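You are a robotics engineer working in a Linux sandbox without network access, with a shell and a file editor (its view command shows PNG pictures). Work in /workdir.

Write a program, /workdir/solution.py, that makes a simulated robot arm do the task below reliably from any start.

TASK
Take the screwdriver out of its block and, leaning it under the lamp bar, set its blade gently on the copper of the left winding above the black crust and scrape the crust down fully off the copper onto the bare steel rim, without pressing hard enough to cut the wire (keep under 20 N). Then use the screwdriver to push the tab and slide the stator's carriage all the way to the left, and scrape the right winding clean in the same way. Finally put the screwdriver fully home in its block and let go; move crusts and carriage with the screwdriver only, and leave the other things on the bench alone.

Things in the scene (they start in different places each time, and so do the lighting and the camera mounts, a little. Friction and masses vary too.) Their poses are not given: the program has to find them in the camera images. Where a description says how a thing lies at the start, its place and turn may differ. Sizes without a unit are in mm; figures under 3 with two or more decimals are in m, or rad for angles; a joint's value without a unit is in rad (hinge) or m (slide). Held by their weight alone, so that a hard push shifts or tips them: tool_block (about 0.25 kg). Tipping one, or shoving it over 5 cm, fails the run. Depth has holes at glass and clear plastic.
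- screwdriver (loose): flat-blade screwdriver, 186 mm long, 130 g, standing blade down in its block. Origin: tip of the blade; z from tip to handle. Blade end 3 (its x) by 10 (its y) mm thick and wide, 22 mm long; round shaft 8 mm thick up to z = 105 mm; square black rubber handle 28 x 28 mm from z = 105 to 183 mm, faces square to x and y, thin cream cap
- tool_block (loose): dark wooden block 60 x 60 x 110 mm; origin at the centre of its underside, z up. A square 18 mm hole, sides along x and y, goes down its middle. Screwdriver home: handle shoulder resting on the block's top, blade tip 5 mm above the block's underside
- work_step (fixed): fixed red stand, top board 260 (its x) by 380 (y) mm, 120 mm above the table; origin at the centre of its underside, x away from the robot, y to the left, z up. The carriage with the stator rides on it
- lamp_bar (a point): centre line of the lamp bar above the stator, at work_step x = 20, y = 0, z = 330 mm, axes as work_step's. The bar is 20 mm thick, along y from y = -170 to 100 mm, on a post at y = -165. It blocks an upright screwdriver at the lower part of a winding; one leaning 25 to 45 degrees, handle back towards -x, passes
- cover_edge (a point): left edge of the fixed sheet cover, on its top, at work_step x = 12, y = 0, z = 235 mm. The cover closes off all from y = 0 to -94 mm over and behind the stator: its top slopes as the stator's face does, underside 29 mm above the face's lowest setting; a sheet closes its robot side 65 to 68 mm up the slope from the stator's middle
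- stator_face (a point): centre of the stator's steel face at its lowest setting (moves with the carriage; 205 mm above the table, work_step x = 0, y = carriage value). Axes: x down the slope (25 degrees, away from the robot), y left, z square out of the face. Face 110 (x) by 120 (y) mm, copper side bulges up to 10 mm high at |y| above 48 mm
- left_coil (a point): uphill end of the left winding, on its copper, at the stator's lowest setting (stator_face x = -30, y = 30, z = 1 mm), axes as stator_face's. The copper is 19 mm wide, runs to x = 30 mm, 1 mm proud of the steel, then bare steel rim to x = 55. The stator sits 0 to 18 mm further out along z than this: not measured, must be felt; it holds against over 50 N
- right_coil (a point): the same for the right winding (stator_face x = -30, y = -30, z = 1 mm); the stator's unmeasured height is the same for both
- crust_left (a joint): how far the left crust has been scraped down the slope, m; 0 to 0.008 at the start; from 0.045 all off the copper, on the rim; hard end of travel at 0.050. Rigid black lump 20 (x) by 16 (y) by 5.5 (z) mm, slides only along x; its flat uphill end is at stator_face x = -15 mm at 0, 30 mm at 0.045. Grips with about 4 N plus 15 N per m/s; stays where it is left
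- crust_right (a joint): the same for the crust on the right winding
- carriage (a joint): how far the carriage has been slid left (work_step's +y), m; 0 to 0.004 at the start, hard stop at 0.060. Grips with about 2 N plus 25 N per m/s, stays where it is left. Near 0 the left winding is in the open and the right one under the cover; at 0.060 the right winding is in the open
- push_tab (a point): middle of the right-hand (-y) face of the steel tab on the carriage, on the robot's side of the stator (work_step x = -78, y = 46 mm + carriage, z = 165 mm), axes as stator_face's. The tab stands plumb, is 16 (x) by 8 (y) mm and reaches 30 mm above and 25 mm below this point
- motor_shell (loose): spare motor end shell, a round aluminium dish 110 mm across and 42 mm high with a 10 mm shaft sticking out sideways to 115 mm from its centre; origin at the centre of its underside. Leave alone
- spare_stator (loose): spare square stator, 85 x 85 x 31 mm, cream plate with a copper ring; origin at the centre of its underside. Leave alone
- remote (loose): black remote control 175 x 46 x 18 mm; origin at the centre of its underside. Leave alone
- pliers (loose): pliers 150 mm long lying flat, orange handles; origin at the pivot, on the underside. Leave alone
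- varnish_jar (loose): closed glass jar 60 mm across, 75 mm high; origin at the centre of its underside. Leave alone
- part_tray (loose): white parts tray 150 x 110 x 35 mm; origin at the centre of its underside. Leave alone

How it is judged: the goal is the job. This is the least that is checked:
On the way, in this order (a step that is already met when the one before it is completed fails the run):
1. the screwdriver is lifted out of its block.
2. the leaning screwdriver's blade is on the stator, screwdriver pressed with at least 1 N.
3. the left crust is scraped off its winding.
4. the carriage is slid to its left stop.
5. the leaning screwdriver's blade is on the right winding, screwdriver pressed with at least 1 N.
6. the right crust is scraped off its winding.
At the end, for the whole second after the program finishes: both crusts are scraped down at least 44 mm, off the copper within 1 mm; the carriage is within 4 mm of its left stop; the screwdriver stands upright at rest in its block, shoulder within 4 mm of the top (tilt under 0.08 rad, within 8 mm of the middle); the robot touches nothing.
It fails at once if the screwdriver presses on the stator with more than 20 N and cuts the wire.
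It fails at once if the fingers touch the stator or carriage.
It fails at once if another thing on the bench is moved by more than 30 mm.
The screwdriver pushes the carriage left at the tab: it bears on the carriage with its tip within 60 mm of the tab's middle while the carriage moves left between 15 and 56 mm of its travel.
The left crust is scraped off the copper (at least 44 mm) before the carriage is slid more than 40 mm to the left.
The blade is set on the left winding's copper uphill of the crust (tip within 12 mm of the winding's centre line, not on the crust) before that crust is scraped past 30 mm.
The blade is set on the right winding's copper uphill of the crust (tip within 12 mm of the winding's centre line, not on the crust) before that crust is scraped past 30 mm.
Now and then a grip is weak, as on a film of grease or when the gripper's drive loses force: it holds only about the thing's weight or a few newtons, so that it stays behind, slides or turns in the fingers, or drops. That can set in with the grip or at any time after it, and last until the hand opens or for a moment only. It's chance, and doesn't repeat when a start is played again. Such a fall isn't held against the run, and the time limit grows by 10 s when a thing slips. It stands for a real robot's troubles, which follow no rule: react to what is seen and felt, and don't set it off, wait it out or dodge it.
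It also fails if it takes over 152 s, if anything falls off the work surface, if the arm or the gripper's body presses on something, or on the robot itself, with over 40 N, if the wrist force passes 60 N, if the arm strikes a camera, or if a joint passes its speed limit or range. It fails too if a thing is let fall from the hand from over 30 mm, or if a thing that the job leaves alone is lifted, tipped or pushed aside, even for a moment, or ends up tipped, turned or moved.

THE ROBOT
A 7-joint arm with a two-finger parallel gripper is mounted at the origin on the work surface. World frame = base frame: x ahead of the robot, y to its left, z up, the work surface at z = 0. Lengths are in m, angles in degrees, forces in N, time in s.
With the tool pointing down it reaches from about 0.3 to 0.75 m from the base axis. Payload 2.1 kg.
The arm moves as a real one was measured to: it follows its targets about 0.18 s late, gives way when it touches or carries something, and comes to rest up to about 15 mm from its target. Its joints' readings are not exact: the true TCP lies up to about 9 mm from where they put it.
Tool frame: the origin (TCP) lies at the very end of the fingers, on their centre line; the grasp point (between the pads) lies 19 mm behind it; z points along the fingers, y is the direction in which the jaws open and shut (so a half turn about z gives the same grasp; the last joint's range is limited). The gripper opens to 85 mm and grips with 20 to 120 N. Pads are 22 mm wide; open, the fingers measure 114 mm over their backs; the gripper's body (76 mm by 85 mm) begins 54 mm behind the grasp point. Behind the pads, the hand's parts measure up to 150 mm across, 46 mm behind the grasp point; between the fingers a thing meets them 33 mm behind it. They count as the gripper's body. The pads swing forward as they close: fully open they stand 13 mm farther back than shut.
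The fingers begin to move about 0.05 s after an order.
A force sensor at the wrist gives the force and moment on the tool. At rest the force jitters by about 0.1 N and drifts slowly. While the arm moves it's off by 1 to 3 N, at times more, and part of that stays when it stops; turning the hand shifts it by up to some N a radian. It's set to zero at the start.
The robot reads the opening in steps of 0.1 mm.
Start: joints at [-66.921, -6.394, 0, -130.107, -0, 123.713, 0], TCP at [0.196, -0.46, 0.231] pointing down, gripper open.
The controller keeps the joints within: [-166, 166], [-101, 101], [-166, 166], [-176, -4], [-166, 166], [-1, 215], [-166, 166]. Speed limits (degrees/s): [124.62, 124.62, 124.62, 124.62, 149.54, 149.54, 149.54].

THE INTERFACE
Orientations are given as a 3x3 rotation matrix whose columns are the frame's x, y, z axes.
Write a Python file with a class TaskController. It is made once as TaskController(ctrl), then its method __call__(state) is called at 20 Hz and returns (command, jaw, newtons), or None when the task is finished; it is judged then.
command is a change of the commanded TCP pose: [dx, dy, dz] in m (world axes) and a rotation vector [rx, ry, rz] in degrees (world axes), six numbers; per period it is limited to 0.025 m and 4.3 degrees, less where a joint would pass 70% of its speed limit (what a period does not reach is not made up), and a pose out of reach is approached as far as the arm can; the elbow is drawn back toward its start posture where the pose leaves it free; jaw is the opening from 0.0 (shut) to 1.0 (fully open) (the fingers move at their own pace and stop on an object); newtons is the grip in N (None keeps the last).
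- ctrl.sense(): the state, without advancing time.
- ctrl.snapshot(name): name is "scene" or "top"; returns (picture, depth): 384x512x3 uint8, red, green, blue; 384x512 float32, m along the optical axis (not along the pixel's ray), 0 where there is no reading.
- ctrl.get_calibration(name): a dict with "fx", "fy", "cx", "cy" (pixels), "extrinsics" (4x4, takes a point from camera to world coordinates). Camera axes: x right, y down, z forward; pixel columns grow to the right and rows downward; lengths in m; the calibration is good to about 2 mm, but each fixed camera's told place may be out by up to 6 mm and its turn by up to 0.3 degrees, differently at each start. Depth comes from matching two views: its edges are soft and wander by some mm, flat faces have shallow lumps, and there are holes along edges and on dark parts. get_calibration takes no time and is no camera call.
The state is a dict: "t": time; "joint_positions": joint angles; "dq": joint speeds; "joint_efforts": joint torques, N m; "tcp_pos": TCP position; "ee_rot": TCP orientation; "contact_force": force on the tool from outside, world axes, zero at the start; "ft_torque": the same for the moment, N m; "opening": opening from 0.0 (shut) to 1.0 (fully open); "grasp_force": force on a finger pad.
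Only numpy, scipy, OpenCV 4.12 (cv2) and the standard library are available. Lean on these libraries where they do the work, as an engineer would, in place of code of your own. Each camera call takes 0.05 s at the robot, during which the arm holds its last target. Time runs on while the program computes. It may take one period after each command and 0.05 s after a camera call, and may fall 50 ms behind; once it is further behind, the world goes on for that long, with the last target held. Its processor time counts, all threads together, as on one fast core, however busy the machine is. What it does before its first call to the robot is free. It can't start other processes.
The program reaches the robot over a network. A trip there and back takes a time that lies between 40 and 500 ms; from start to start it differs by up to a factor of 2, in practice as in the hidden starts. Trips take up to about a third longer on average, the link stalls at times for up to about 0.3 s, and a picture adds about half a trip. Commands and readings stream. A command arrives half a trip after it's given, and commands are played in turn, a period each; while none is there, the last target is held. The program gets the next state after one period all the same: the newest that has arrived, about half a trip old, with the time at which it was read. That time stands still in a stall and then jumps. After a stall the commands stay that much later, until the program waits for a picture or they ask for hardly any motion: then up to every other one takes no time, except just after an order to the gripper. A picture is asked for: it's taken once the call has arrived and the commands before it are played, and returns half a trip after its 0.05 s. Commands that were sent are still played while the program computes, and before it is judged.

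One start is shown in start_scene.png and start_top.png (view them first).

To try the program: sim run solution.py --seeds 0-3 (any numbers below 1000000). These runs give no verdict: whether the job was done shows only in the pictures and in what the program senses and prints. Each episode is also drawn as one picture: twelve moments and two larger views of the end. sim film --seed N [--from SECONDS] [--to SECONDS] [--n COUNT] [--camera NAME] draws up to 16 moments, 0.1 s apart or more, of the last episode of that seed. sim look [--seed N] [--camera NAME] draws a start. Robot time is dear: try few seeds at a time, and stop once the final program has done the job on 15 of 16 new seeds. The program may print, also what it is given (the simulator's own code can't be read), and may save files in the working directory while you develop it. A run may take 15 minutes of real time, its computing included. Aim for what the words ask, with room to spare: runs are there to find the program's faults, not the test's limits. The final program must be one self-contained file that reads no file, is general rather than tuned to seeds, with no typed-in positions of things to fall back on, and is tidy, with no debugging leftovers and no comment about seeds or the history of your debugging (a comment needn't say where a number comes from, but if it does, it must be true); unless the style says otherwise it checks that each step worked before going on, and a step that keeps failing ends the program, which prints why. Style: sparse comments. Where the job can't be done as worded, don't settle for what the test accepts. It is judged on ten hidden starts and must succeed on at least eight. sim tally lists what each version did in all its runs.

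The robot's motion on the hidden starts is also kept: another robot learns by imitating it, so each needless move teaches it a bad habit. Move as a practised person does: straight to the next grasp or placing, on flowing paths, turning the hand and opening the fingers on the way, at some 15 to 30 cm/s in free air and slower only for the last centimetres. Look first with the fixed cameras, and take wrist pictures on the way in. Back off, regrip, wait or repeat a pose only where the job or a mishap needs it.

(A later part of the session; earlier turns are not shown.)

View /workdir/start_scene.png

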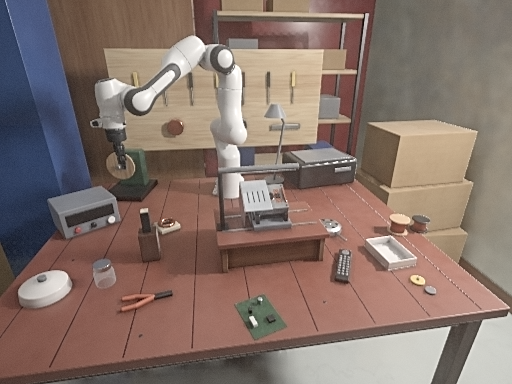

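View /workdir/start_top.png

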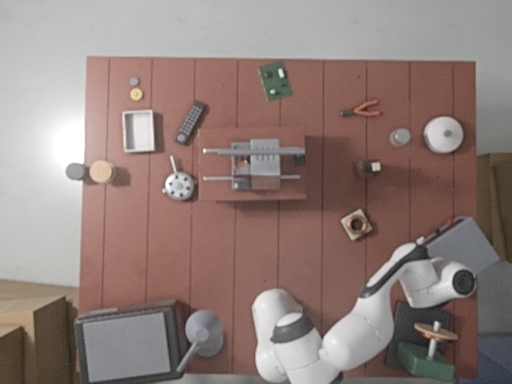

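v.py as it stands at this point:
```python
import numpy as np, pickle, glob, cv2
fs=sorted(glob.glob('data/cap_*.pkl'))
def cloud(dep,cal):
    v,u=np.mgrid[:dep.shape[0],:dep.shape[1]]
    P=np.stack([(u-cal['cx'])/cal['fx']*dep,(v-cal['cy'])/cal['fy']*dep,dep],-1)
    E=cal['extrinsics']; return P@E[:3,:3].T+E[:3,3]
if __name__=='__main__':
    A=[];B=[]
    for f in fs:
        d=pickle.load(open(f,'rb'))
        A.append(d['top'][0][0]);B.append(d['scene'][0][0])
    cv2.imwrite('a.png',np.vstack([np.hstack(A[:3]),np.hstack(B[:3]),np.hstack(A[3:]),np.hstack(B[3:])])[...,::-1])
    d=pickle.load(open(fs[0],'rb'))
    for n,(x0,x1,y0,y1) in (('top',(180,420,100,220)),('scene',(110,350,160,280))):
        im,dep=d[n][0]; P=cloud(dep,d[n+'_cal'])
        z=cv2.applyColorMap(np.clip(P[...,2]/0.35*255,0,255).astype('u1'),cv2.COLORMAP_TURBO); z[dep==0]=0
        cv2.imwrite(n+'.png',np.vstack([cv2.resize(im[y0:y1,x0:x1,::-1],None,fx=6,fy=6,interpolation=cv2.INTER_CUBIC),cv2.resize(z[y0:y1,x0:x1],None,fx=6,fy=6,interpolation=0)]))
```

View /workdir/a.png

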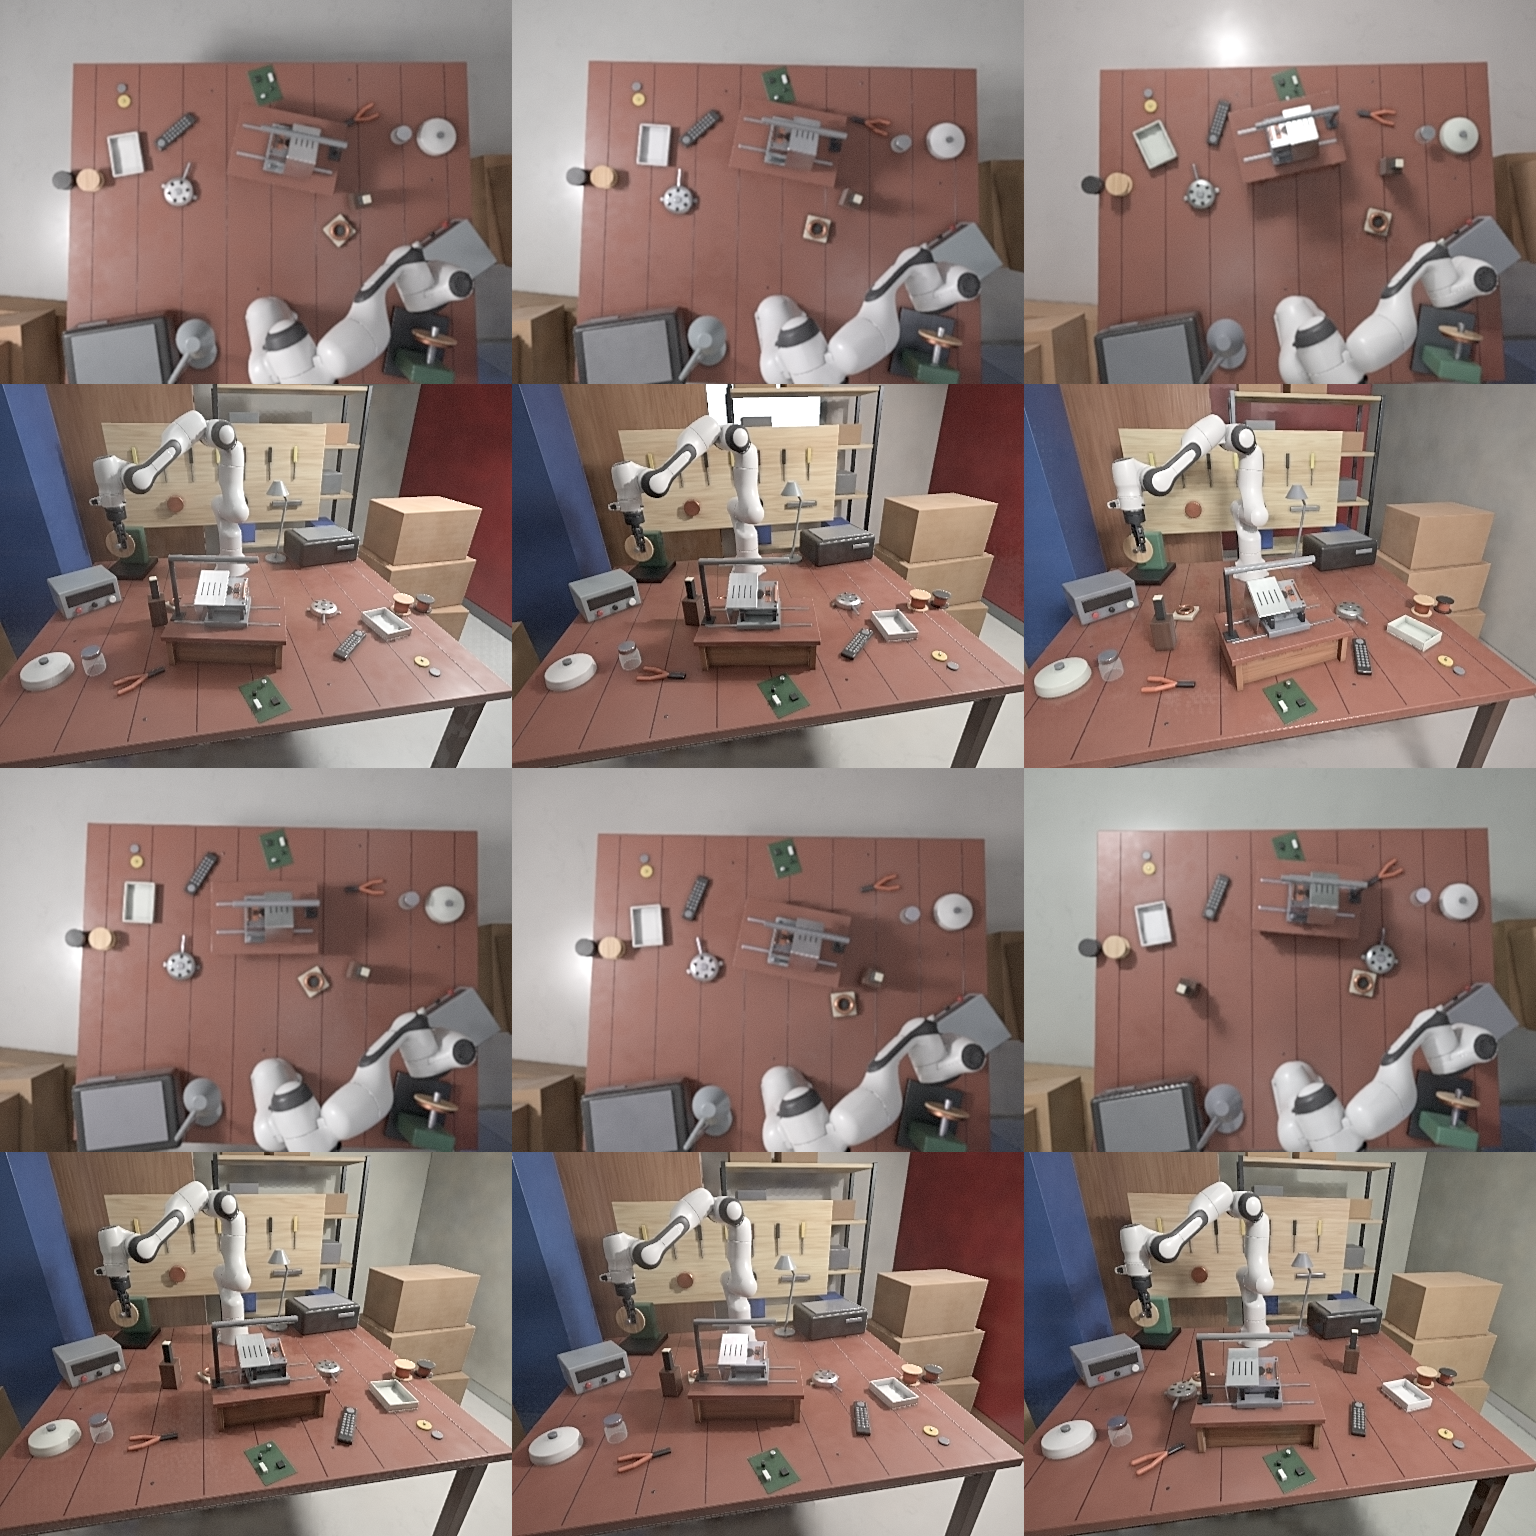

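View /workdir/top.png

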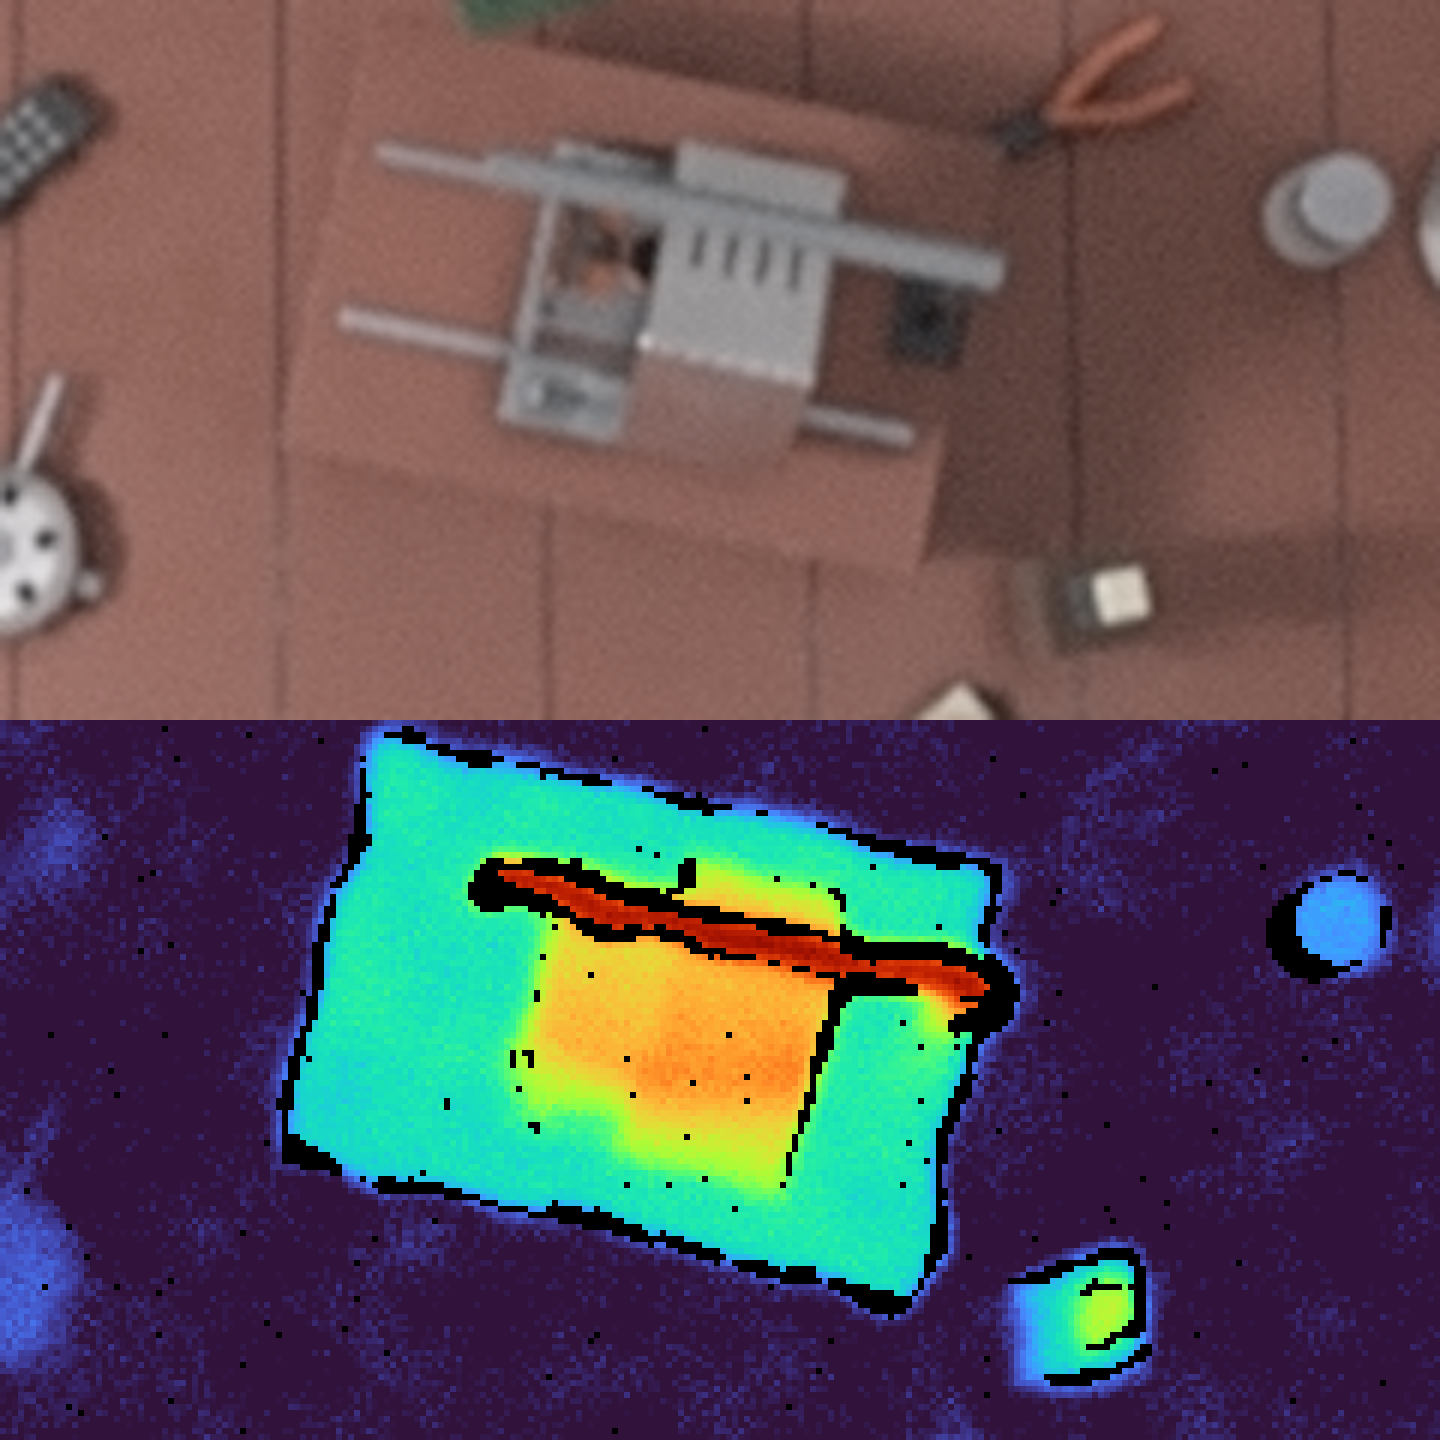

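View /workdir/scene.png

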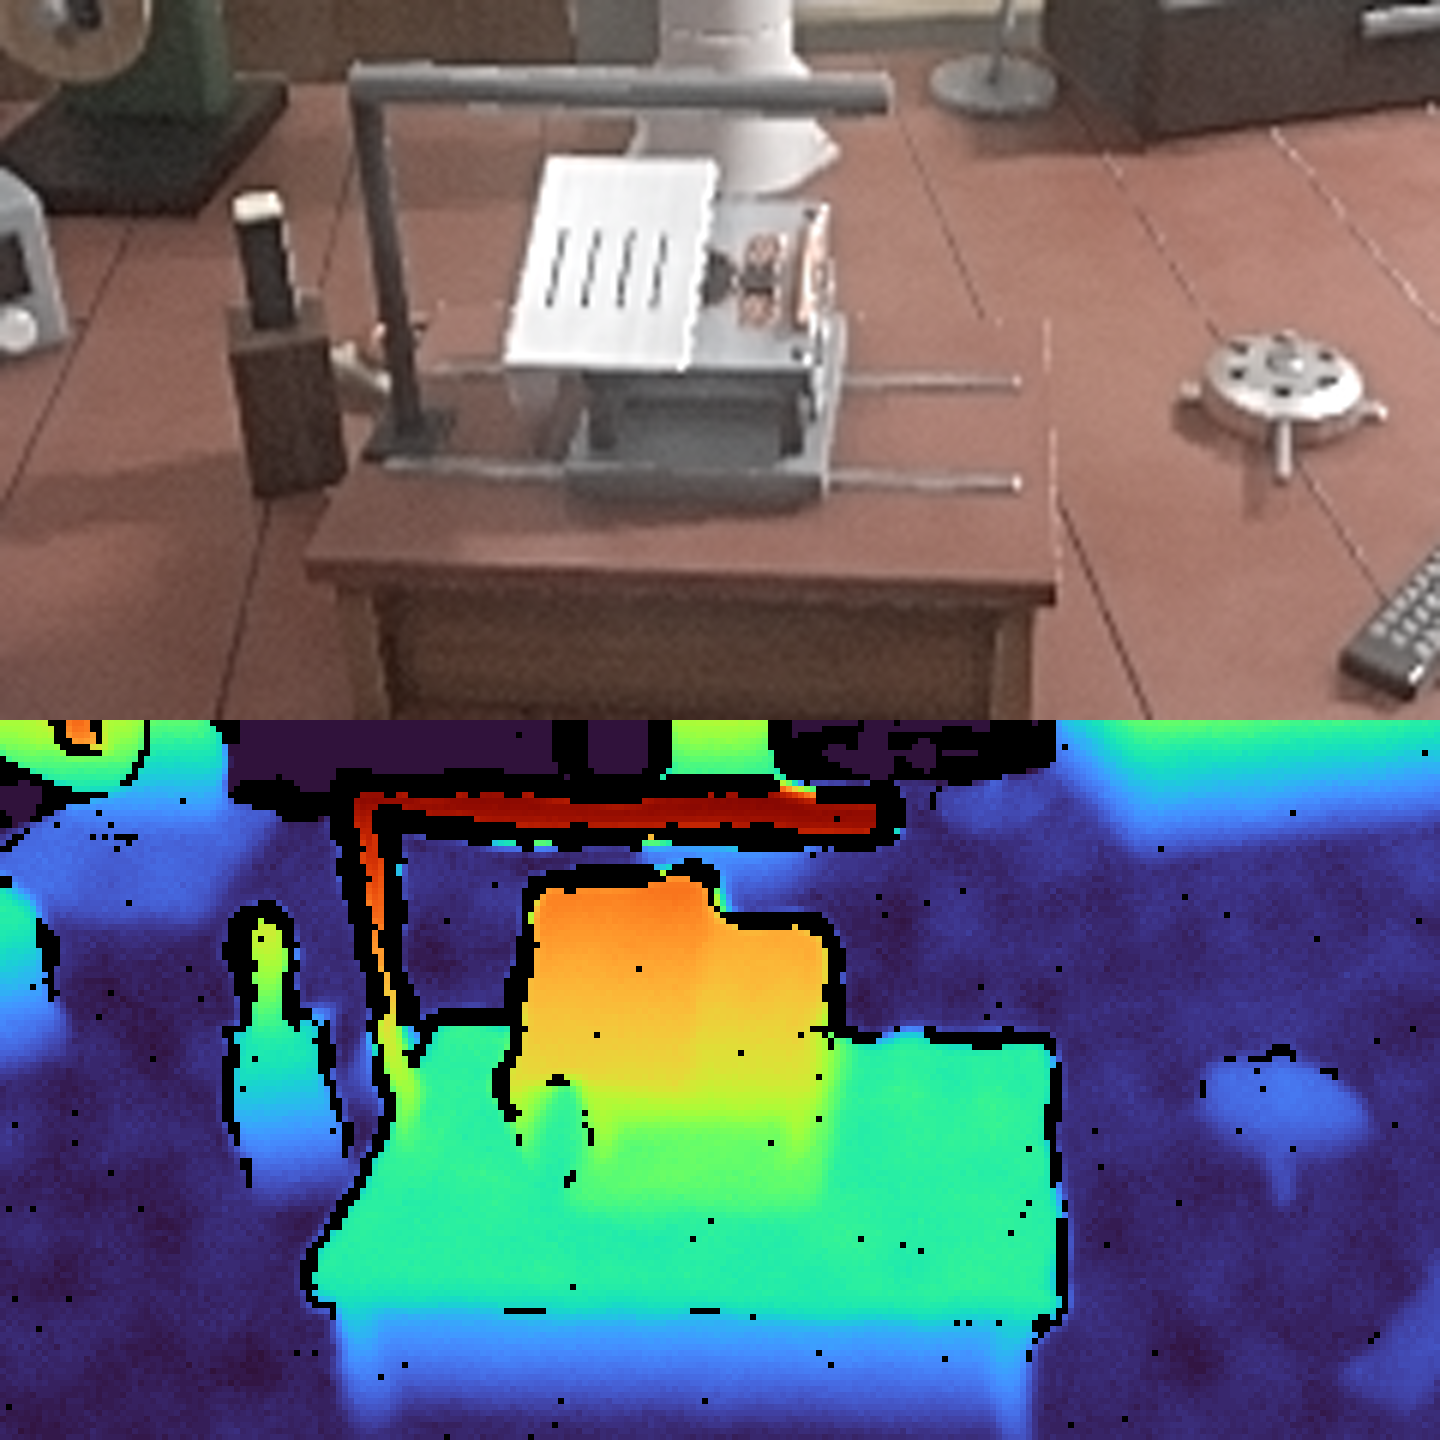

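```bash
cd /workdir; sim look --seed 2; sim look --seed 2 --camera foo; ls pics; cat > p1.py <<'E'
from v import *
from scipy import ndimage as ni
for f in fs:
    d=pickle.load(open(f,'rb'))
    for n in('top','scene'):
        im,dep=d[n][0]; P=cloud(dep,d[n+'_cal'])
        m=(dep>0)&(abs(P[...,2])<.02)&(P[...,0]>.2)&(P[...,0]<.9)&(abs(P[...,1])<.55)
        Q=P[m]
        for i in range(3):
            A=np.c_[Q[:,0]-.55,Q[:,1],np.ones(len(Q))];c=np.linalg.lstsq(A,Q[:,2],rcond=None)[0];r=Q[:,2]-A@c;Q=Q[abs(r)<2.5*r.std()]
        d2=d[n][1][1];mm=m&(d2>0)
        print(n,np.round(c*1000,1),'res',round(r.std()*1000,1),'temporal',round((dep-d2)[mm].std()*1000,1),round(ni.uniform_filter(np.where(mm,dep-d2,0),5)[mm].std()*1000,1),'rgb',(im.astype(float)-d[n][1][0])[mm].std().round(1),(im.astype(float)-d[n][1][0])[mm].mean().round(1),end=' ')
        m=(dep>0)&(P[...,2]>.16)&(P[...,2]<.21)&(P[...,0]>.3)&(P[...,0]<.8)&(abs(P[...,1])<.45)
        L,k=ni.label(m)
        print([ (np.round(P[L==i].mean(0)*1000),(L==i).sum()) for i in range(1,k+1) if 20<(L==i).sum()<160])
E
python3 p1.py
```

```text
picture: /workdir/pics/look_1.png
look_1.png
top [ 2.8  2.  -0.5] res 6.3 temporal 7.7 3.5 rgb 3.3 0.0 [(array([ 666., -120.,  189.]), np.int64(107)), (array([ 595., -213.,  180.]), np.int64(27)), (array([ 428., -307.,  177.]), np.int64(54))]
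scene [-5.1  3.7  9.9] res 2.3 temporal 3.9 2.4 rgb 2.6 -0.0 [(array([ 425., -310.,  180.]), np.int64(50)), (array([ 571., -223.,  181.]), np.int64(52)), (array([ 624., -152.,  184.]), np.int64(39))]
top [4.6 0.7 3.9] res 6.5 temporal 7.8 3.6 rgb 3.3 -0.0 [(array([709., -72., 188.]), np.int64(78)), (array([657.,  28., 199.]), np.int64(100)), (array([ 439., -247.,  180.]), np.int64(64))]
scene [-1.   5.7  0.1] res 2.5 temporal 4.0 2.4 rgb 2.8 0.0 [(array([ 430., -247.,  173.]), np.int64(60)), (array([ 616., -178.,  180.]), np.int64(32))]
top [-0.4  4.7 -2.9] res 6.6 temporal 8.0 3.9 rgb 3.3 -0.0 [(array([729.,  15., 190.]), np.int64(65)), (array([650., 111., 189.]), np.int64(23)), (array([ 541., -333.,  172.]), np.int64(25))]
scene [-0.6  3.2 -3.8] res 2.8 temporal 4.3 2.7 rgb 2.5 0.0 [(array([ 543., -346.,  173.]), np.int64(76)), (array([ 698., -124.,  183.]), np.int64(64))]
top [ 1.4 -2.5  0.2] res 6.3 temporal 7.8 3.5 rgb 3.3 0.0 [(array([576., 115., 189.]), np.int64(26)), (array([ 402., -287.,  175.]), np.int64(45))]
scene [-0.6 -1.5 -1.2] res 2.5 temporal 4.0 2.4 rgb 2.7 -0.0 [(array([ 403., -287.,  174.]), np.int64(49)), (array([ 597., -106.,  180.]), np.int64(54))]
top [-1.1  0.7 -5.4] res 6.5 temporal 7.7 3.3 rgb 3.3 0.0 [(array([581., -68., 191.]), np.int64(128)), (array([ 399., -299.,  172.]), np.int64(52))]
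scene [-4.2  1.5  4.8] res 2.4 temporal 4.0 2.5 rgb 2.7 -0.0 [(array([ 409., -302.,  177.]), np.int64(72)), (array([ 496., -181.,  180.]), np.int64(31))]
top [2.6 0.1 5.9] res 6.1 temporal 7.6 3.5 rgb 3.3 0.0 [(array([734., -73., 195.]), np.int64(30)), (array([ 668., -205.,  179.]), np.int64(23)), (array([ 616., -139.,  185.]), np.int64(22)), (array([351., 391., 177.]), np.int64(45))]
scene [-3.7 -1.7  2.9] res 2.6 temporal 4.2 2.5 rgb 2.6 -0.0 [(array([355., 386., 175.]), np.int64(30)), (array([ 665., -209.,  180.]), np.int64(51))]
refused: cameras: scene, top
```

View /workdir/pics/look_1.png

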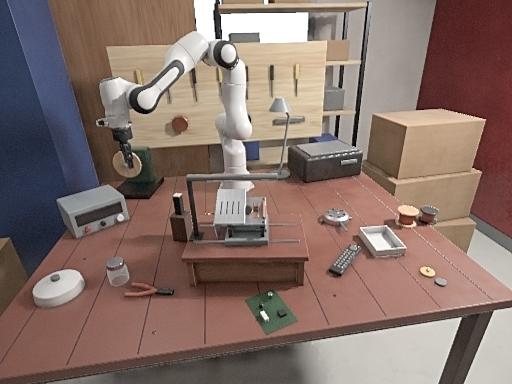

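```bash
cd /workdir; cat > per.py <<'E'
import cv2
import numpy as np
from scipy import ndimage, optimize
from scipy.spatial.transform import Rotation

def rot(axis, degrees):
    return Rotation.from_euler(axis, degrees, degrees=True).as_matrix()
SLOPE = rot("y", 25)
FACE = np.array([0, 0, 0.205])

class Camera:
    def __init__(self, cal):
        self.f = np.array([cal["fx"], cal["fy"]])
        self.c = np.array([cal["cx"], cal["cy"]])
        pose = np.array(cal["extrinsics"], float)
        self.R, self.p = pose[:3, :3], pose[:3, 3]

    def cloud(self, depth):
        v, u = np.indices(depth.shape)
        d = np.where(depth > 0, depth, np.nan)
        local = np.stack([(u - self.c[0]) / self.f[0] * d, (v - self.c[1]) / self.f[1] * d, d], -1)
        return local @ self.R.T + self.p

    def project(self, points):
        local = (np.asarray(points) - self.p) @ self.R
        return local[..., :2] / local[..., 2:] * self.f + self.c

    def sample(self, image, points):
        uv = self.project(points)
        return ndimage.map_coordinates(image, [uv[..., 1], uv[..., 0]], order=1, mode="nearest")

    def level(self, depth):
        pts = self.cloud(depth)[::2, ::2].reshape(-1, 3)
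        pts = pts[(abs(pts[:, 2]) < 0.03) & (abs(pts[:, 0] - 0.5) < 0.4) & (abs(pts[:, 1]) < 0.6)]
        for _ in range(4):
            A = np.c_[pts[:, :2], np.ones(len(pts))]
            plane = np.linalg.lstsq(A, pts[:, 2], rcond=None)[0]
            miss = pts[:, 2] - A @ plane
            pts = pts[abs(miss) < 2.5 * miss.std()]
        turn = Rotation.from_rotvec([-plane[1], plane[0], 0]).as_matrix()
        height = ((pts - self.p) @ turn.T + self.p)[:, 2].mean()
        self.R, self.p = turn @ self.R, self.p - [0, 0, height]

def coarse(cam, depth):
    P = cam.cloud(depth)
    z = P[..., 2]
    near = (P[..., 0] > 0.25) & (P[..., 0] < 0.95) & (abs(P[..., 1]) < 0.6)
    board = ndimage.binary_opening(near & (abs(z - 0.12) < 0.025), iterations=2)
    L, n = ndimage.label(board)
    sz = np.bincount(L.ravel()); sz[0]=0
    pts = P[np.isin(L,np.where(sz>600)[0])][:, :2].astype('f4')
    (cx, cy), (w, h), a = cv2.minAreaRect(pts)
    a = (a + 45) % 90 - 45
    return cx, cy, a, w, h
E
cat > p2.py <<'E'
from v import *
from per import *
rows=[]
for f in fs:
    d=pickle.load(open(f,'rb'))
    C={}
    for n in('top','scene'):
        C[n]=Camera(d[n+'_cal']);C[n].level(d[n][0][1])
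    cx,cy,a,w,h=coarse(C['top'],d['top'][0][1]);print(cx,cy,a,w,h)
    R=rot('z',a);o=np.array([cx,cy,0])
    row=[]
    for n in('top','scene'):
      for zz in (.032,):
        X,Y=np.mgrid[-.1:.1:.0005,-.12:.08:.0005]
        P=(np.stack([X,Y,X*0+zz],-1)@SLOPE.T+FACE)@R.T+o
        uv=C[n].project(P).astype('f4')
        im=np.mean([k[0] for k in d[n]],0).astype('u1')
        r=cv2.remap(im,uv[...,0],uv[...,1],cv2.INTER_CUBIC)[...,::-1].copy()
        r[::40,::4]=(0,255,0);r[::4,::40]=(0,255,0)
        row.append(r)
    rows.append(np.hstack(row))
cv2.imwrite('a.png',np.vstack([np.hstack(rows[i:i+2]) for i in(0,2,4)]))
E
python3 p2.py
```

View /workdir/a.png

```text
0.6054822206497192 -0.0604744553565979 -13.341758728027344 0.3849601745605469 0.25853171944618225
0.635574996471405 -0.016549348831176758 -9.447395324707031 0.38028791546821594 0.2604547142982483
0.649278461933136 0.03458453714847565 10.71500015258789 0.25967755913734436 0.37545910477638245
0.5886767506599426 0.05516330897808075 1.4914131164550781 0.26163724064826965 0.38527023792266846
0.5256587266921997 -0.009959861636161804 -10.945587158203125 0.3831510543823242 0.26230373978614807
0.6602382063865662 -0.042959898710250854 -4.725761413574219 0.381336510181427 0.259500116109848
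```

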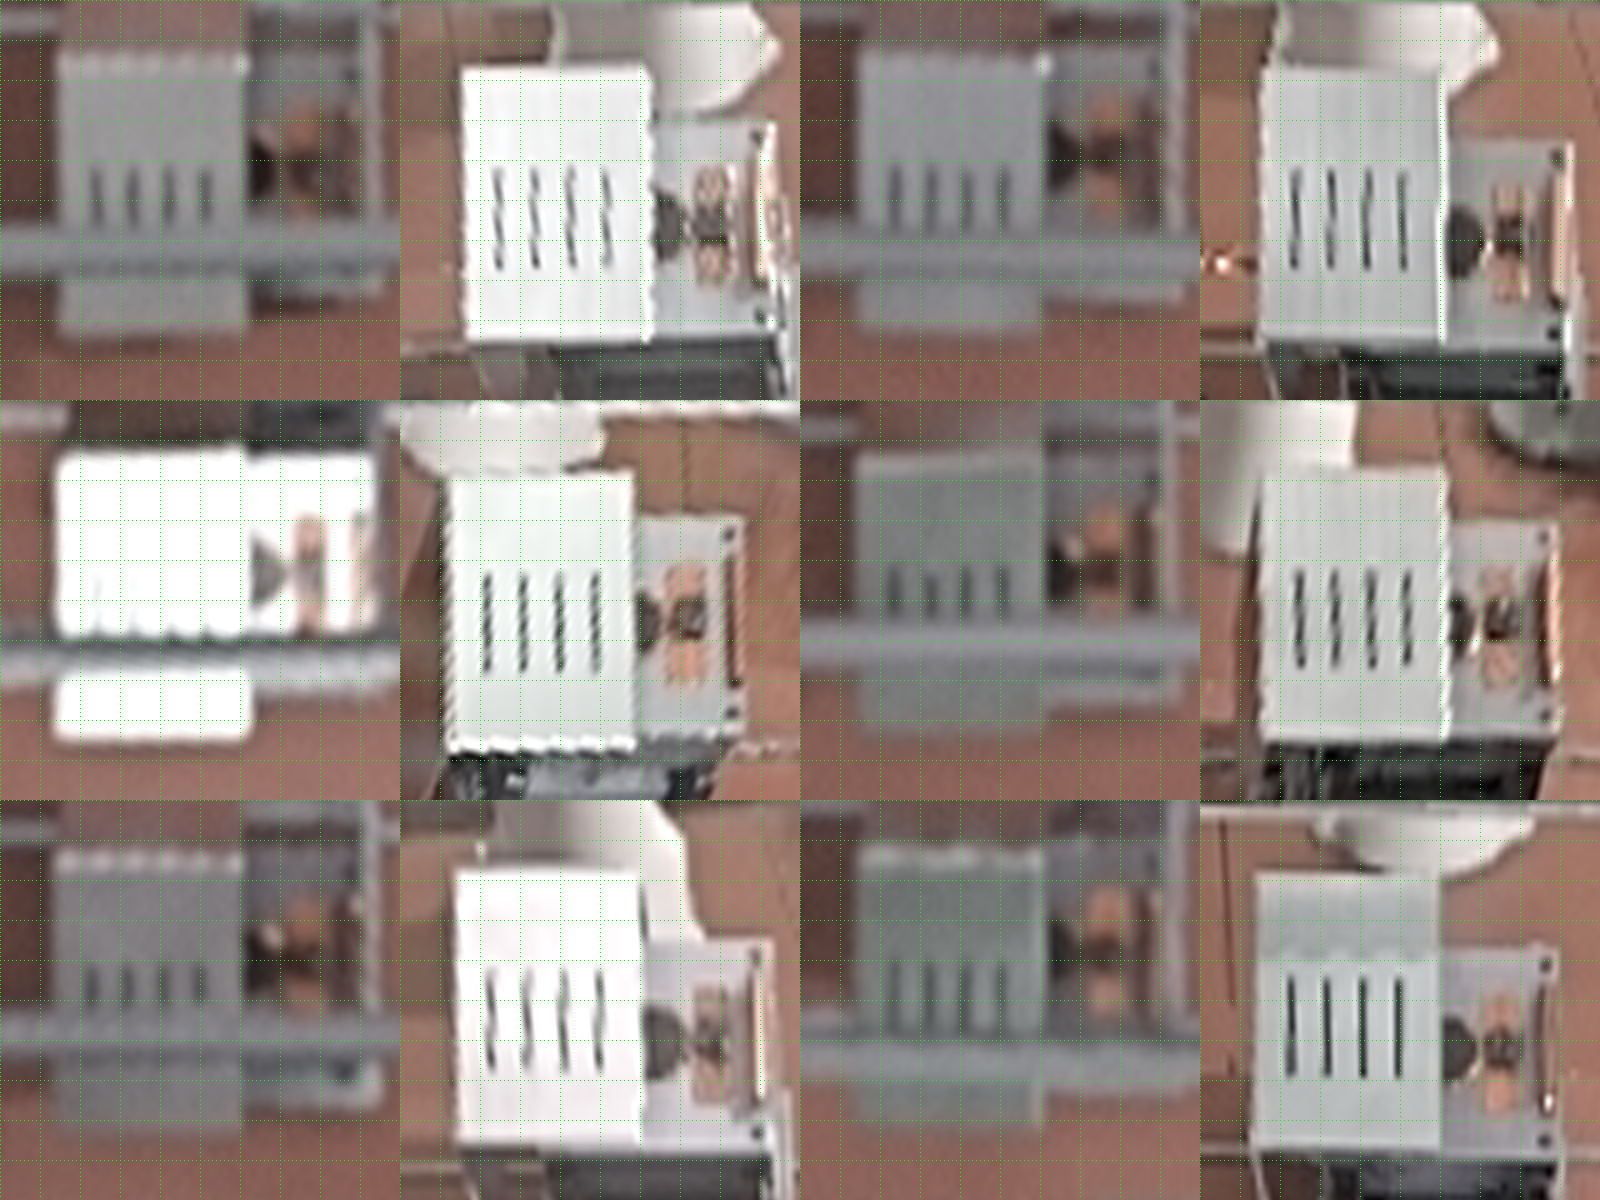

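```bash
cd /workdir; cat >> per.py <<'E'

def coarse_block(cam, depth, o, R):
    P = cam.cloud(depth)
    local = (P - o) @ R
    on_stand = (abs(local[..., 0]) < 0.14) & (abs(local[..., 1]) < 0.2)
    reach = np.hypot(P[...,0],P[...,1])
    m = (P[..., 2] > 0.085) & ~on_stand & (P[..., 0] > 0.2) & (reach<0.8)
    L, n = ndimage.label(ndimage.binary_closing(m))
    out=[]
    for i in range(1,n+1):
        q=P[(L==i)&m]
        if len(q)<80: continue
        top=np.percentile(q[:,2],97); size=np.ptp(q[:,:2],axis=0).max()
        if .14<top<.22 and size<.13: out.append(np.median(q[q[:,2]>top-.03],0))
    return out
E
cat > p3.py <<'E'
from v import *
from per import *
rows=[]
for f in fs:
    d=pickle.load(open(f,'rb'))
    C={}
    for n in('top','scene'):
        C[n]=Camera(d[n+'_cal']);C[n].level(d[n][0][1])
    cx,cy,a,w,h=coarse(C['top'],d['top'][0][1])
    R=rot('z',a);o=np.array([cx,cy,0])
    b=coarse_block(C['top'],d['top'][0][1],o,R);print(b);b=b[0]
    row=[]
    for n,h in(('top',16),('scene',32)):
        u,v=C[n].project([b[0],b[1],.11]).round().astype(int)
        row.append(cv2.resize(d[n][0][0][v-h:v+h,u-16:u+16,::-1],None,fx=8,fy=8,interpolation=cv2.INTER_CUBIC))
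    rows.append(np.vstack(row))
cv2.imwrite('a.png',np.hstack(rows))
E
python3 p3.py
```

View /workdir/a.png

```text
[array([ 0.424803  , -0.30990485,  0.17706082])]
[array([ 0.43231235, -0.24832435,  0.17710558])]
[array([ 0.53871733, -0.34116512,  0.17142046])]
[array([ 0.40147342, -0.28309467,  0.16999203])]
[array([ 0.39855146, -0.29788295,  0.17572408])]
[array([0.34665466, 0.3891688 , 0.17040522])]
```

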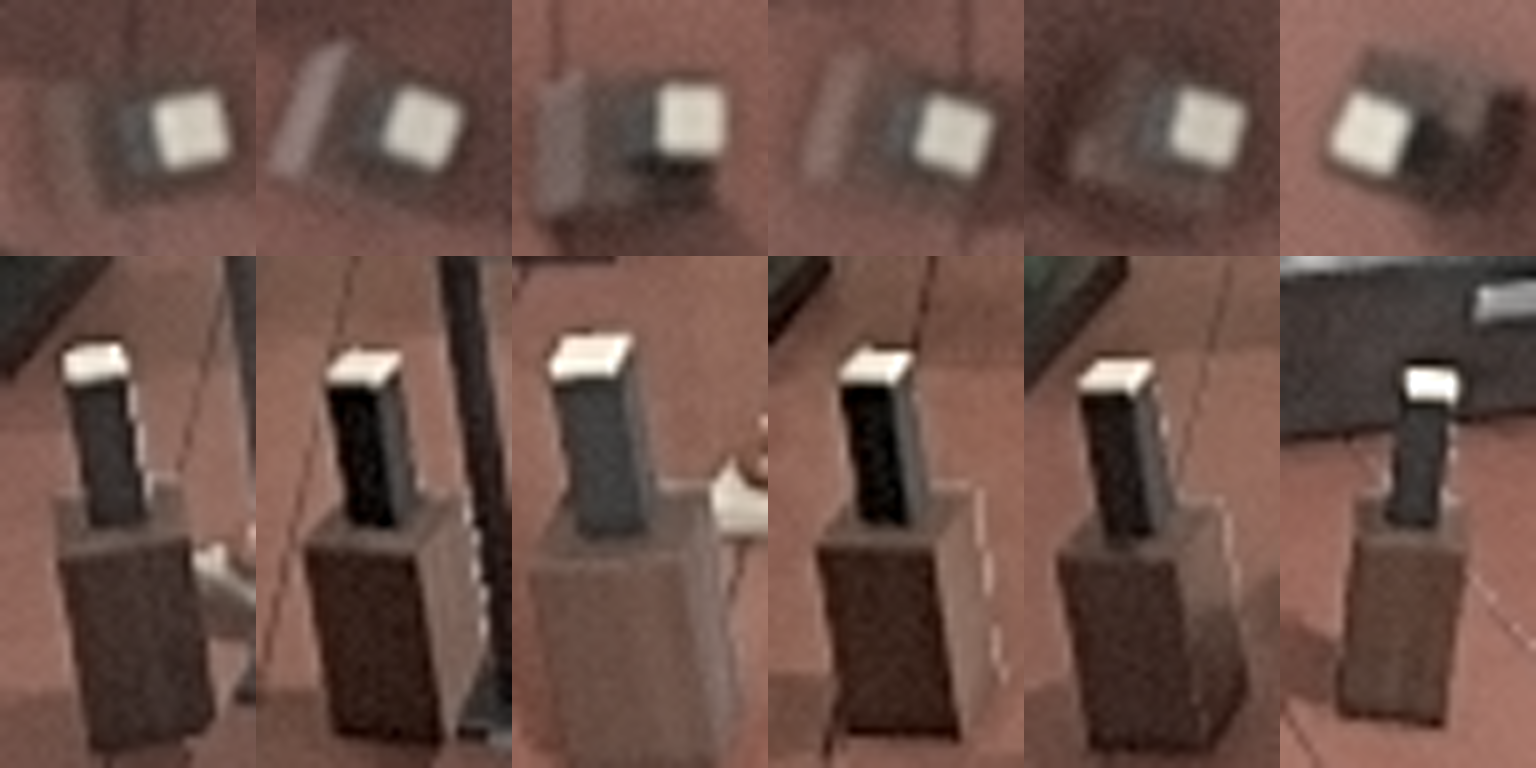

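```bash
cd /workdir; cat >> per.py <<'E'

def outline(corners, n=12, closed=True):
    """Points along a flat polygon's sides, and the in-plane normals there."""
    a = np.asarray(corners, float)
    b = np.roll(a, -1, axis=0)
    out = np.cross(b - a, np.cross(b[0] - a[0], b[1] - a[1]))
    out /= np.linalg.norm(out, axis=1, keepdims=True)
    s = np.linspace(0.1, 0.9, n)[:, None, None]
    return (a + s * (b - a)).reshape(-1, 3), np.tile(out, (n, 1))

def rectangle(x0, x1, y0, y1, z):
    return [(x0, y0, z), (x1, y0, z), (x1, y1, z), (x0, y1, z)]

def best(score, centre, spans, steps, rounds=3):
    centre, spans, steps = (np.array(v, float) for v in (centre, spans, steps))
    for _ in range(rounds):
        axes = [c + np.arange(-s, s + d / 2, d) for c, s, d in zip(centre, spans, steps)]
        grid = np.stack(np.meshgrid(*axes, indexing="ij"), -1).reshape(-1, len(axes))
        values = score(grid)
        centre, spans, steps = grid[values.argmax()], np.minimum(spans, steps), steps / 2
    return centre, values.max()

def placed(points, poses):
    turns = rot("z", poses[:, 2:3])
    return points @ turns.transpose(0, 2, 1) + (poses * [1, 1, 0])[:, None]

def grey(im, s=0.6):
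    return cv2.GaussianBlur(im[..., 1:].mean(-1).astype(np.float32), (0, 0), s)

def fit_cap(cam, im, guess, span, turn):
    g = grey(im)
    pts, out = outline(rectangle(-.014, .014, -.014, .014, .190), 6)
    def score(p):
        inner = cam.sample(g, placed(pts - .004 * out, p)); outer = cam.sample(g, placed(pts + .004 * out, p))
        return (inner - outer).mean(1)
    return best(score, guess, [span, span, turn], [.003, .003, 10], 5)

def fit_cover(cam, im, guess):
    g = grey(im)
    pts, out = outline(rectangle(-.068, .068, -.094, 0, .032), 12)
    pts, out = pts @ SLOPE.T + FACE, out @ SLOPE.T
    def score(p):
        inner = cam.sample(g, placed(pts - .003 * out, p)); outer = cam.sample(g, placed(pts + .003 * out, p))
        return np.sqrt(abs(inner - outer)).mean(1)
    return best(score, guess, [.021, .021, 2], [.003, .003, 1], 5)
E
cat > p4.py <<'E'
from v import *
from per import *
import time
np.set_printoptions(precision=4,suppress=True)
rows=[]
for f in fs:
    d=pickle.load(open(f,'rb'))
    C={};t=time.time()
    for n in('top','scene'):
        C[n]=Camera(d[n+'_cal']);C[n].level(d[n][0][1])
    cx,cy,a,w,h=coarse(C['top'],d['top'][0][1])
    R=rot('z',a);o=np.array([cx,cy,0])
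    b=coarse_block(C['top'],d['top'][0][1],o,R)[0]
    print('board',np.array([cx,cy,a]))
    for k in range(2):
        c1=fit_cap(C['top'],d['top'][k][0],[b[0],b[1],0],.021,40)
        c2=fit_cap(C['scene'],d['scene'][k][0],c1[0],.024,0)
        s1=fit_cover(C['top'],d['top'][k][0],[cx,cy,a]);s2=fit_cover(C['scene'],d['scene'][k][0],[cx,cy,a])
        print(c1[0],(c2[0]-c1[0])*1000,s1[0],(s2[0]-s1[0])*[1000,1000,1])
    R=rot('z',s2[0][2]);o=s2[0]*[1,1,0]
    X,Y=np.mgrid[-.1:.1:.0005,-.12:.08:.0005]
    P=(np.stack([X,Y,X*0+.032],-1)@SLOPE.T+FACE)@R.T+o
    uv=C[n].project(P).astype('f4')
    r=cv2.remap(d[n][0][0],uv[...,0],uv[...,1],cv2.INTER_CUBIC)[...,::-1].copy()
    r[::40,::4]=(0,255,0);r[::4,::40]=(0,255,0);rows.append(r)
    for k in range(3):
        Q=((C[n].cloud(d[n][k][1])-o)@R-FACE)@SLOPE
        m=(abs(Q[...,0])<.04)&(abs(Q[...,2])<.06)
        print('  cover z',np.median(Q[m&(abs(Q[...,1]+.047)<.03)][:,2]).round(4),'face z',np.median(Q[m&(abs(Q[...,1]-.03)<.014)][:,2]).round(4))
cv2.imwrite('a.png',np.vstack([np.hstack(rows[:3]),np.hstack(rows[3:])]))
E
python3 p4.py
cat per.py > ex1.py; cat >> ex1.py <<'E'
import pickle,time
class TaskController:
    def __init__(s,c):
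        s.c=c;s.g=s.run();s.log=[];s.pics=[];s.jaw=1.;s.tag=''
    def __call__(s,st):
        s.st=st
        try: p,R=next(s.g)
        except StopIteration:
            pickle.dump(dict(log=s.log,pics=s.pics,info=s.info),open('/workdir/data/ex1_%d.pkl'%(s.info['stand'][0]*1e4),'wb'));return None
        d=np.r_[p-s.p,Rotation.from_matrix(R@s.R.T).as_rotvec(degrees=True)]
        s.p,s.R=p,R;s.log.append((st,p,R,s.tag))
        return d,s.jaw,80
    def snap(s,n):
        im,d=s.c.snapshot(n);s.pics.append((n,im,d,s.c.sense(),s.tag));return im,d
    def move(s,p,R,T,lin=False):
        p0,R0=s.p,s.R;rv=Rotation.from_matrix(R@R0.T).as_rotvec();n=int(T*20)
        for i in range(1,n+1):
            u=i/n
            if not lin:u=u*u*(3-2*u)
            yield p0+(p-p0)*u,Rotation.from_rotvec(rv*u).as_matrix()@R0
    def hold(s,T):
        for i in range(int(T*20)):yield s.p,s.R
    def fix(s,p,R,n=2):
        for i in range(n):
            yield from s.hold(1)
            e=p-s.st['tcp_pos'];print(s.tag,'err',(e*1000).round(1),Rotation.from_matrix(R@s.st['ee_rot'].T).as_rotvec(degrees=True).round(2))
            yield from s.move(s.p+e,R@s.st['ee_rot'].T@s.R,.4)
        yield from s.hold(1);print('  left',((p-s.st['tcp_pos'])*1000).round(1))
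    def run(s):
        s.p,s.R=s.st['tcp_pos'].copy(),s.st['ee_rot'].copy()
        C={};I={}
        for n in('top','scene'):
            I[n]=s.snap(n);C[n]=Camera(s.c.get_calibration(n));C[n].level(I[n][1])
        cx,cy,a,w,h=coarse(C['top'],I['top'][1])
        b=coarse_block(C['top'],I['top'][1],np.array([cx,cy,0]),rot('z',a))[0]
        c1=fit_cap(C['top'],I['top'][0],[b[0],b[1],0],.021,40)[0]
        c2=fit_cap(C['scene'],I['scene'][0],c1,.024,0)[0]
        S=fit_cover(C['scene'],I['scene'][0],[cx,cy,a])[0]
        s.info=dict(stand=S,c1=c1,c2=c2,cal={n:s.c.get_calibration(n) for n in C})
        c=(c1+c2)/2
        D=np.array([[0,-1,0],[-1,0,0],[0,0,-1.]])
        G=rot('z',c[2])@D
        s.tag='hover';p=np.r_[c[:2],.205]
        yield from s.move(p+[0,0,.04],G,2.5);yield from s.move(p,G,.6);yield from s.fix(p,G)
        s.snap('scene');s.snap('top')
        s.tag='down';p=np.r_[c[:2],.15]
        yield from s.move(s.p-[0,0,.055],s.R,1);yield from s.fix(p,G,1)
        s.snap('scene')
        s.tag='close';s.jaw=0;yield from s.hold(1.5);s.snap('scene')
        s.tag='lift';yield from s.move(s.p+[0,0,.16],s.R,1.5);yield from s.hold(1);s.snap('scene')
        W=rot('z',S[2]);o=S*[1,1,0];L=W@rot('y',-35)@D
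        F=lambda x,y,z:W@(SLOPE@np.array([x,y,z])+FACE)+o-L[:,2]*.145
        s.tag='go';yield from s.move(np.r_[s.p[:2],.46],s.R,1.2)
        yield from s.move(F(-.08,.03,.06),L,2.5);yield from s.move(F(-.024,.032,.04),L,1)
        s.tag='above';yield from s.fix(F(-.024,.032,.04),L);s.snap('scene');s.snap('top')
        yield from s.hold(.5)
        n=W@SLOPE[:,2];x=W@SLOPE[:,0];f0=s.st['contact_force'];s.tag='touch'
        for i in range(220):
            yield s.p-n*.0003,s.R
            if (s.st['contact_force']-f0)@n>3:break
        yield from s.hold(1.5);s.snap('scene');s.snap('top');s.tag='scrape'
        for i in range(200):
            yield s.p+x*.0004,s.R
            if np.linalg.norm(s.st['contact_force']-f0)>12:break
        yield from s.hold(1.5);s.snap('scene');s.snap('top');s.tag='back'
        yield from s.move(s.p-x*.04+n*.04,s.R,1);yield from s.hold(1);s.snap('scene')
E
sim run ex1.py --seeds 0-1; ls data
```

View /workdir/a.png

```text
board [  0.6055  -0.0605 -13.3418]
[ 0.4226 -0.3176 10.625 ] [1.3125 1.125  0.    ] [  0.6023  -0.0571 -12.2793] [ 7.125  1.875 -0.375]
[ 0.4226 -0.3176 10.625 ] [0.9375 1.125  0.    ] [  0.6023  -0.0571 -12.2168] [ 7.125   1.875  -0.4375]
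  cover z 0.0273 face z 0.0104
  cover z 0.0268 face z 0.0105
  cover z 0.0275 face z 0.0107
board [ 0.6356 -0.0165 -9.4474]
[  0.4304  -0.2487 -20.625 ] [2.0625 2.25   0.    ] [  0.6337  -0.0139 -10.5724] [7.6875 0.75   0.4375]
[  0.4302  -0.2487 -20.625 ] [2.25 2.25 0.  ] [  0.6343  -0.0139 -10.5724] [7.125  0.75   0.4375]
  cover z 0.0274 face z -0.0018
  cover z 0.027 face z -0.002
  cover z 0.0276 face z -0.0026
board [ 0.6493  0.0346 10.715 ]
[ 0.5355 -0.3438 -1.875 ] [ 8.8125 -4.875   0.    ] [ 0.6463  0.037  11.1525] [14.0625 -5.4375  0.0625]
[ 0.5355 -0.3438 -1.875 ] [ 8.8125 -4.875   0.    ] [ 0.6463  0.037  11.1525] [13.6875 -5.25    0.5625]
  cover z 0.0271 face z 0.0152
  cover z 0.027 face z 0.0149
  cover z 0.0269 face z 0.0145
board [0.5887 0.0552 1.4914]
[  0.4002  -0.2883 -13.75  ] [2.0625 4.125  0.    ] [0.5823 0.0569 3.0539] [ 9.5625  2.625  -1.125 ]
[  0.4002  -0.2883 -13.75  ] [2.0625 3.9375 0.    ] [0.5829 0.057  2.7414] [ 9.      2.4375 -0.75  ]
  cover z 0.0281 face z 0.0099
  cover z 0.0278 face z 0.0107
  cover z 0.0275 face z 0.011
board [  0.5257  -0.01   -10.9456]
[  0.4001  -0.302  -12.5   ] [ 3.5625 -1.5     0.    ] [  0.5204  -0.0085 -11.1331] [10.875  -1.125   1.5625]
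[  0.4001  -0.3022 -12.5   ] [ 3.5625 -1.125   0.    ] [  0.5204  -0.0083 -11.1956] [10.875  -1.3125  1.625 ]
  cover z 0.0278 face z 0.003
  cover z 0.0275 face z 0.0027
  cover z 0.0278 face z 0.0027
board [ 0.6602 -0.043  -4.7258]
[  0.3463   0.3912 -21.25  ] [ 5.0625 -0.375   0.    ] [ 0.6544 -0.04   -5.6008] [16.125 -3.    -0.125]
[  0.3463   0.3912 -21.25  ] [ 5.0625 -0.375   0.    ] [ 0.6546 -0.0403 -6.1008] [15.9375 -2.625   0.375 ]
  cover z 0.0301 face z -0.0007
  cover z 0.0295 face z -0.0004
  cover z 0.0295 face z -0.0008
seed 0: ran (57.14 s, 0.08 s of it while the program computed)
  peaks (forces smoothed over 0.04 s; joint_speed as a share of its limit): {'wrist_N': 14.99, 'joint_speed': 0.27}
  printed:
    hover err [-0.5 -0.1 -1.5] [-0.46 -0.31 -0.88]
    hover err [-1.7  0.6 -0.3] [-0.16  0.04  0.04]
      left [-1.1  0.2  1.1]
    down err [ 0.6 -1.7 -0.4] [-0.18  0.24  0.13]
      left [ 0.7 -1.6 -0.4]
    above err [4.7 1.4 7.3] [ 0.19 -1.39 -0.4 ]
    above err [ 1.7 -0.   0.1] [0.1  0.05 0.04]
      left [1.4 0.1 1. ]
seed 1: ran (57.55 s, 0.13 s of it while the program computed)
  peaks (forces smoothed over 0.04 s; joint_speed as a share of its limit): {'wrist_N': 14.82, 'joint_speed': 0.4}
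  printed:
    hover err [-0.8 -2.  -0.6] [-0.86 -0.08 -0.72]
    hover err [-1.5  2.3 -0.5] [ 0.27 -0.18 -0.22]
      left [-0.2  3.1  1.5]
    down err [ 3.   1.7 -0.8] [ 0.84 -0.49 -0.27]
      left [ 1.4 -0.9 -0.8]
    above err [5.9 0.5 8.5] [ 0.22 -1.13 -0.77]
    above err [1.8 0.  1. ] [ 0.05 -0.01  0.01]
      left [ 1.1  0.1 -0.5]
seed 0 drawn, picture: /workdir/pics/film_8_0.png
seed 1 drawn, picture: /workdir/pics/film_8_1.png
2 run
cap_1799188658923.pkl
cap_1799188659250.pkl
cap_1799188659392.pkl
cap_1799188660150.pkl
cap_1799188666460.pkl
cap_1799188667887.pkl
ex1_6092.pkl
ex1_6597.pkl
```

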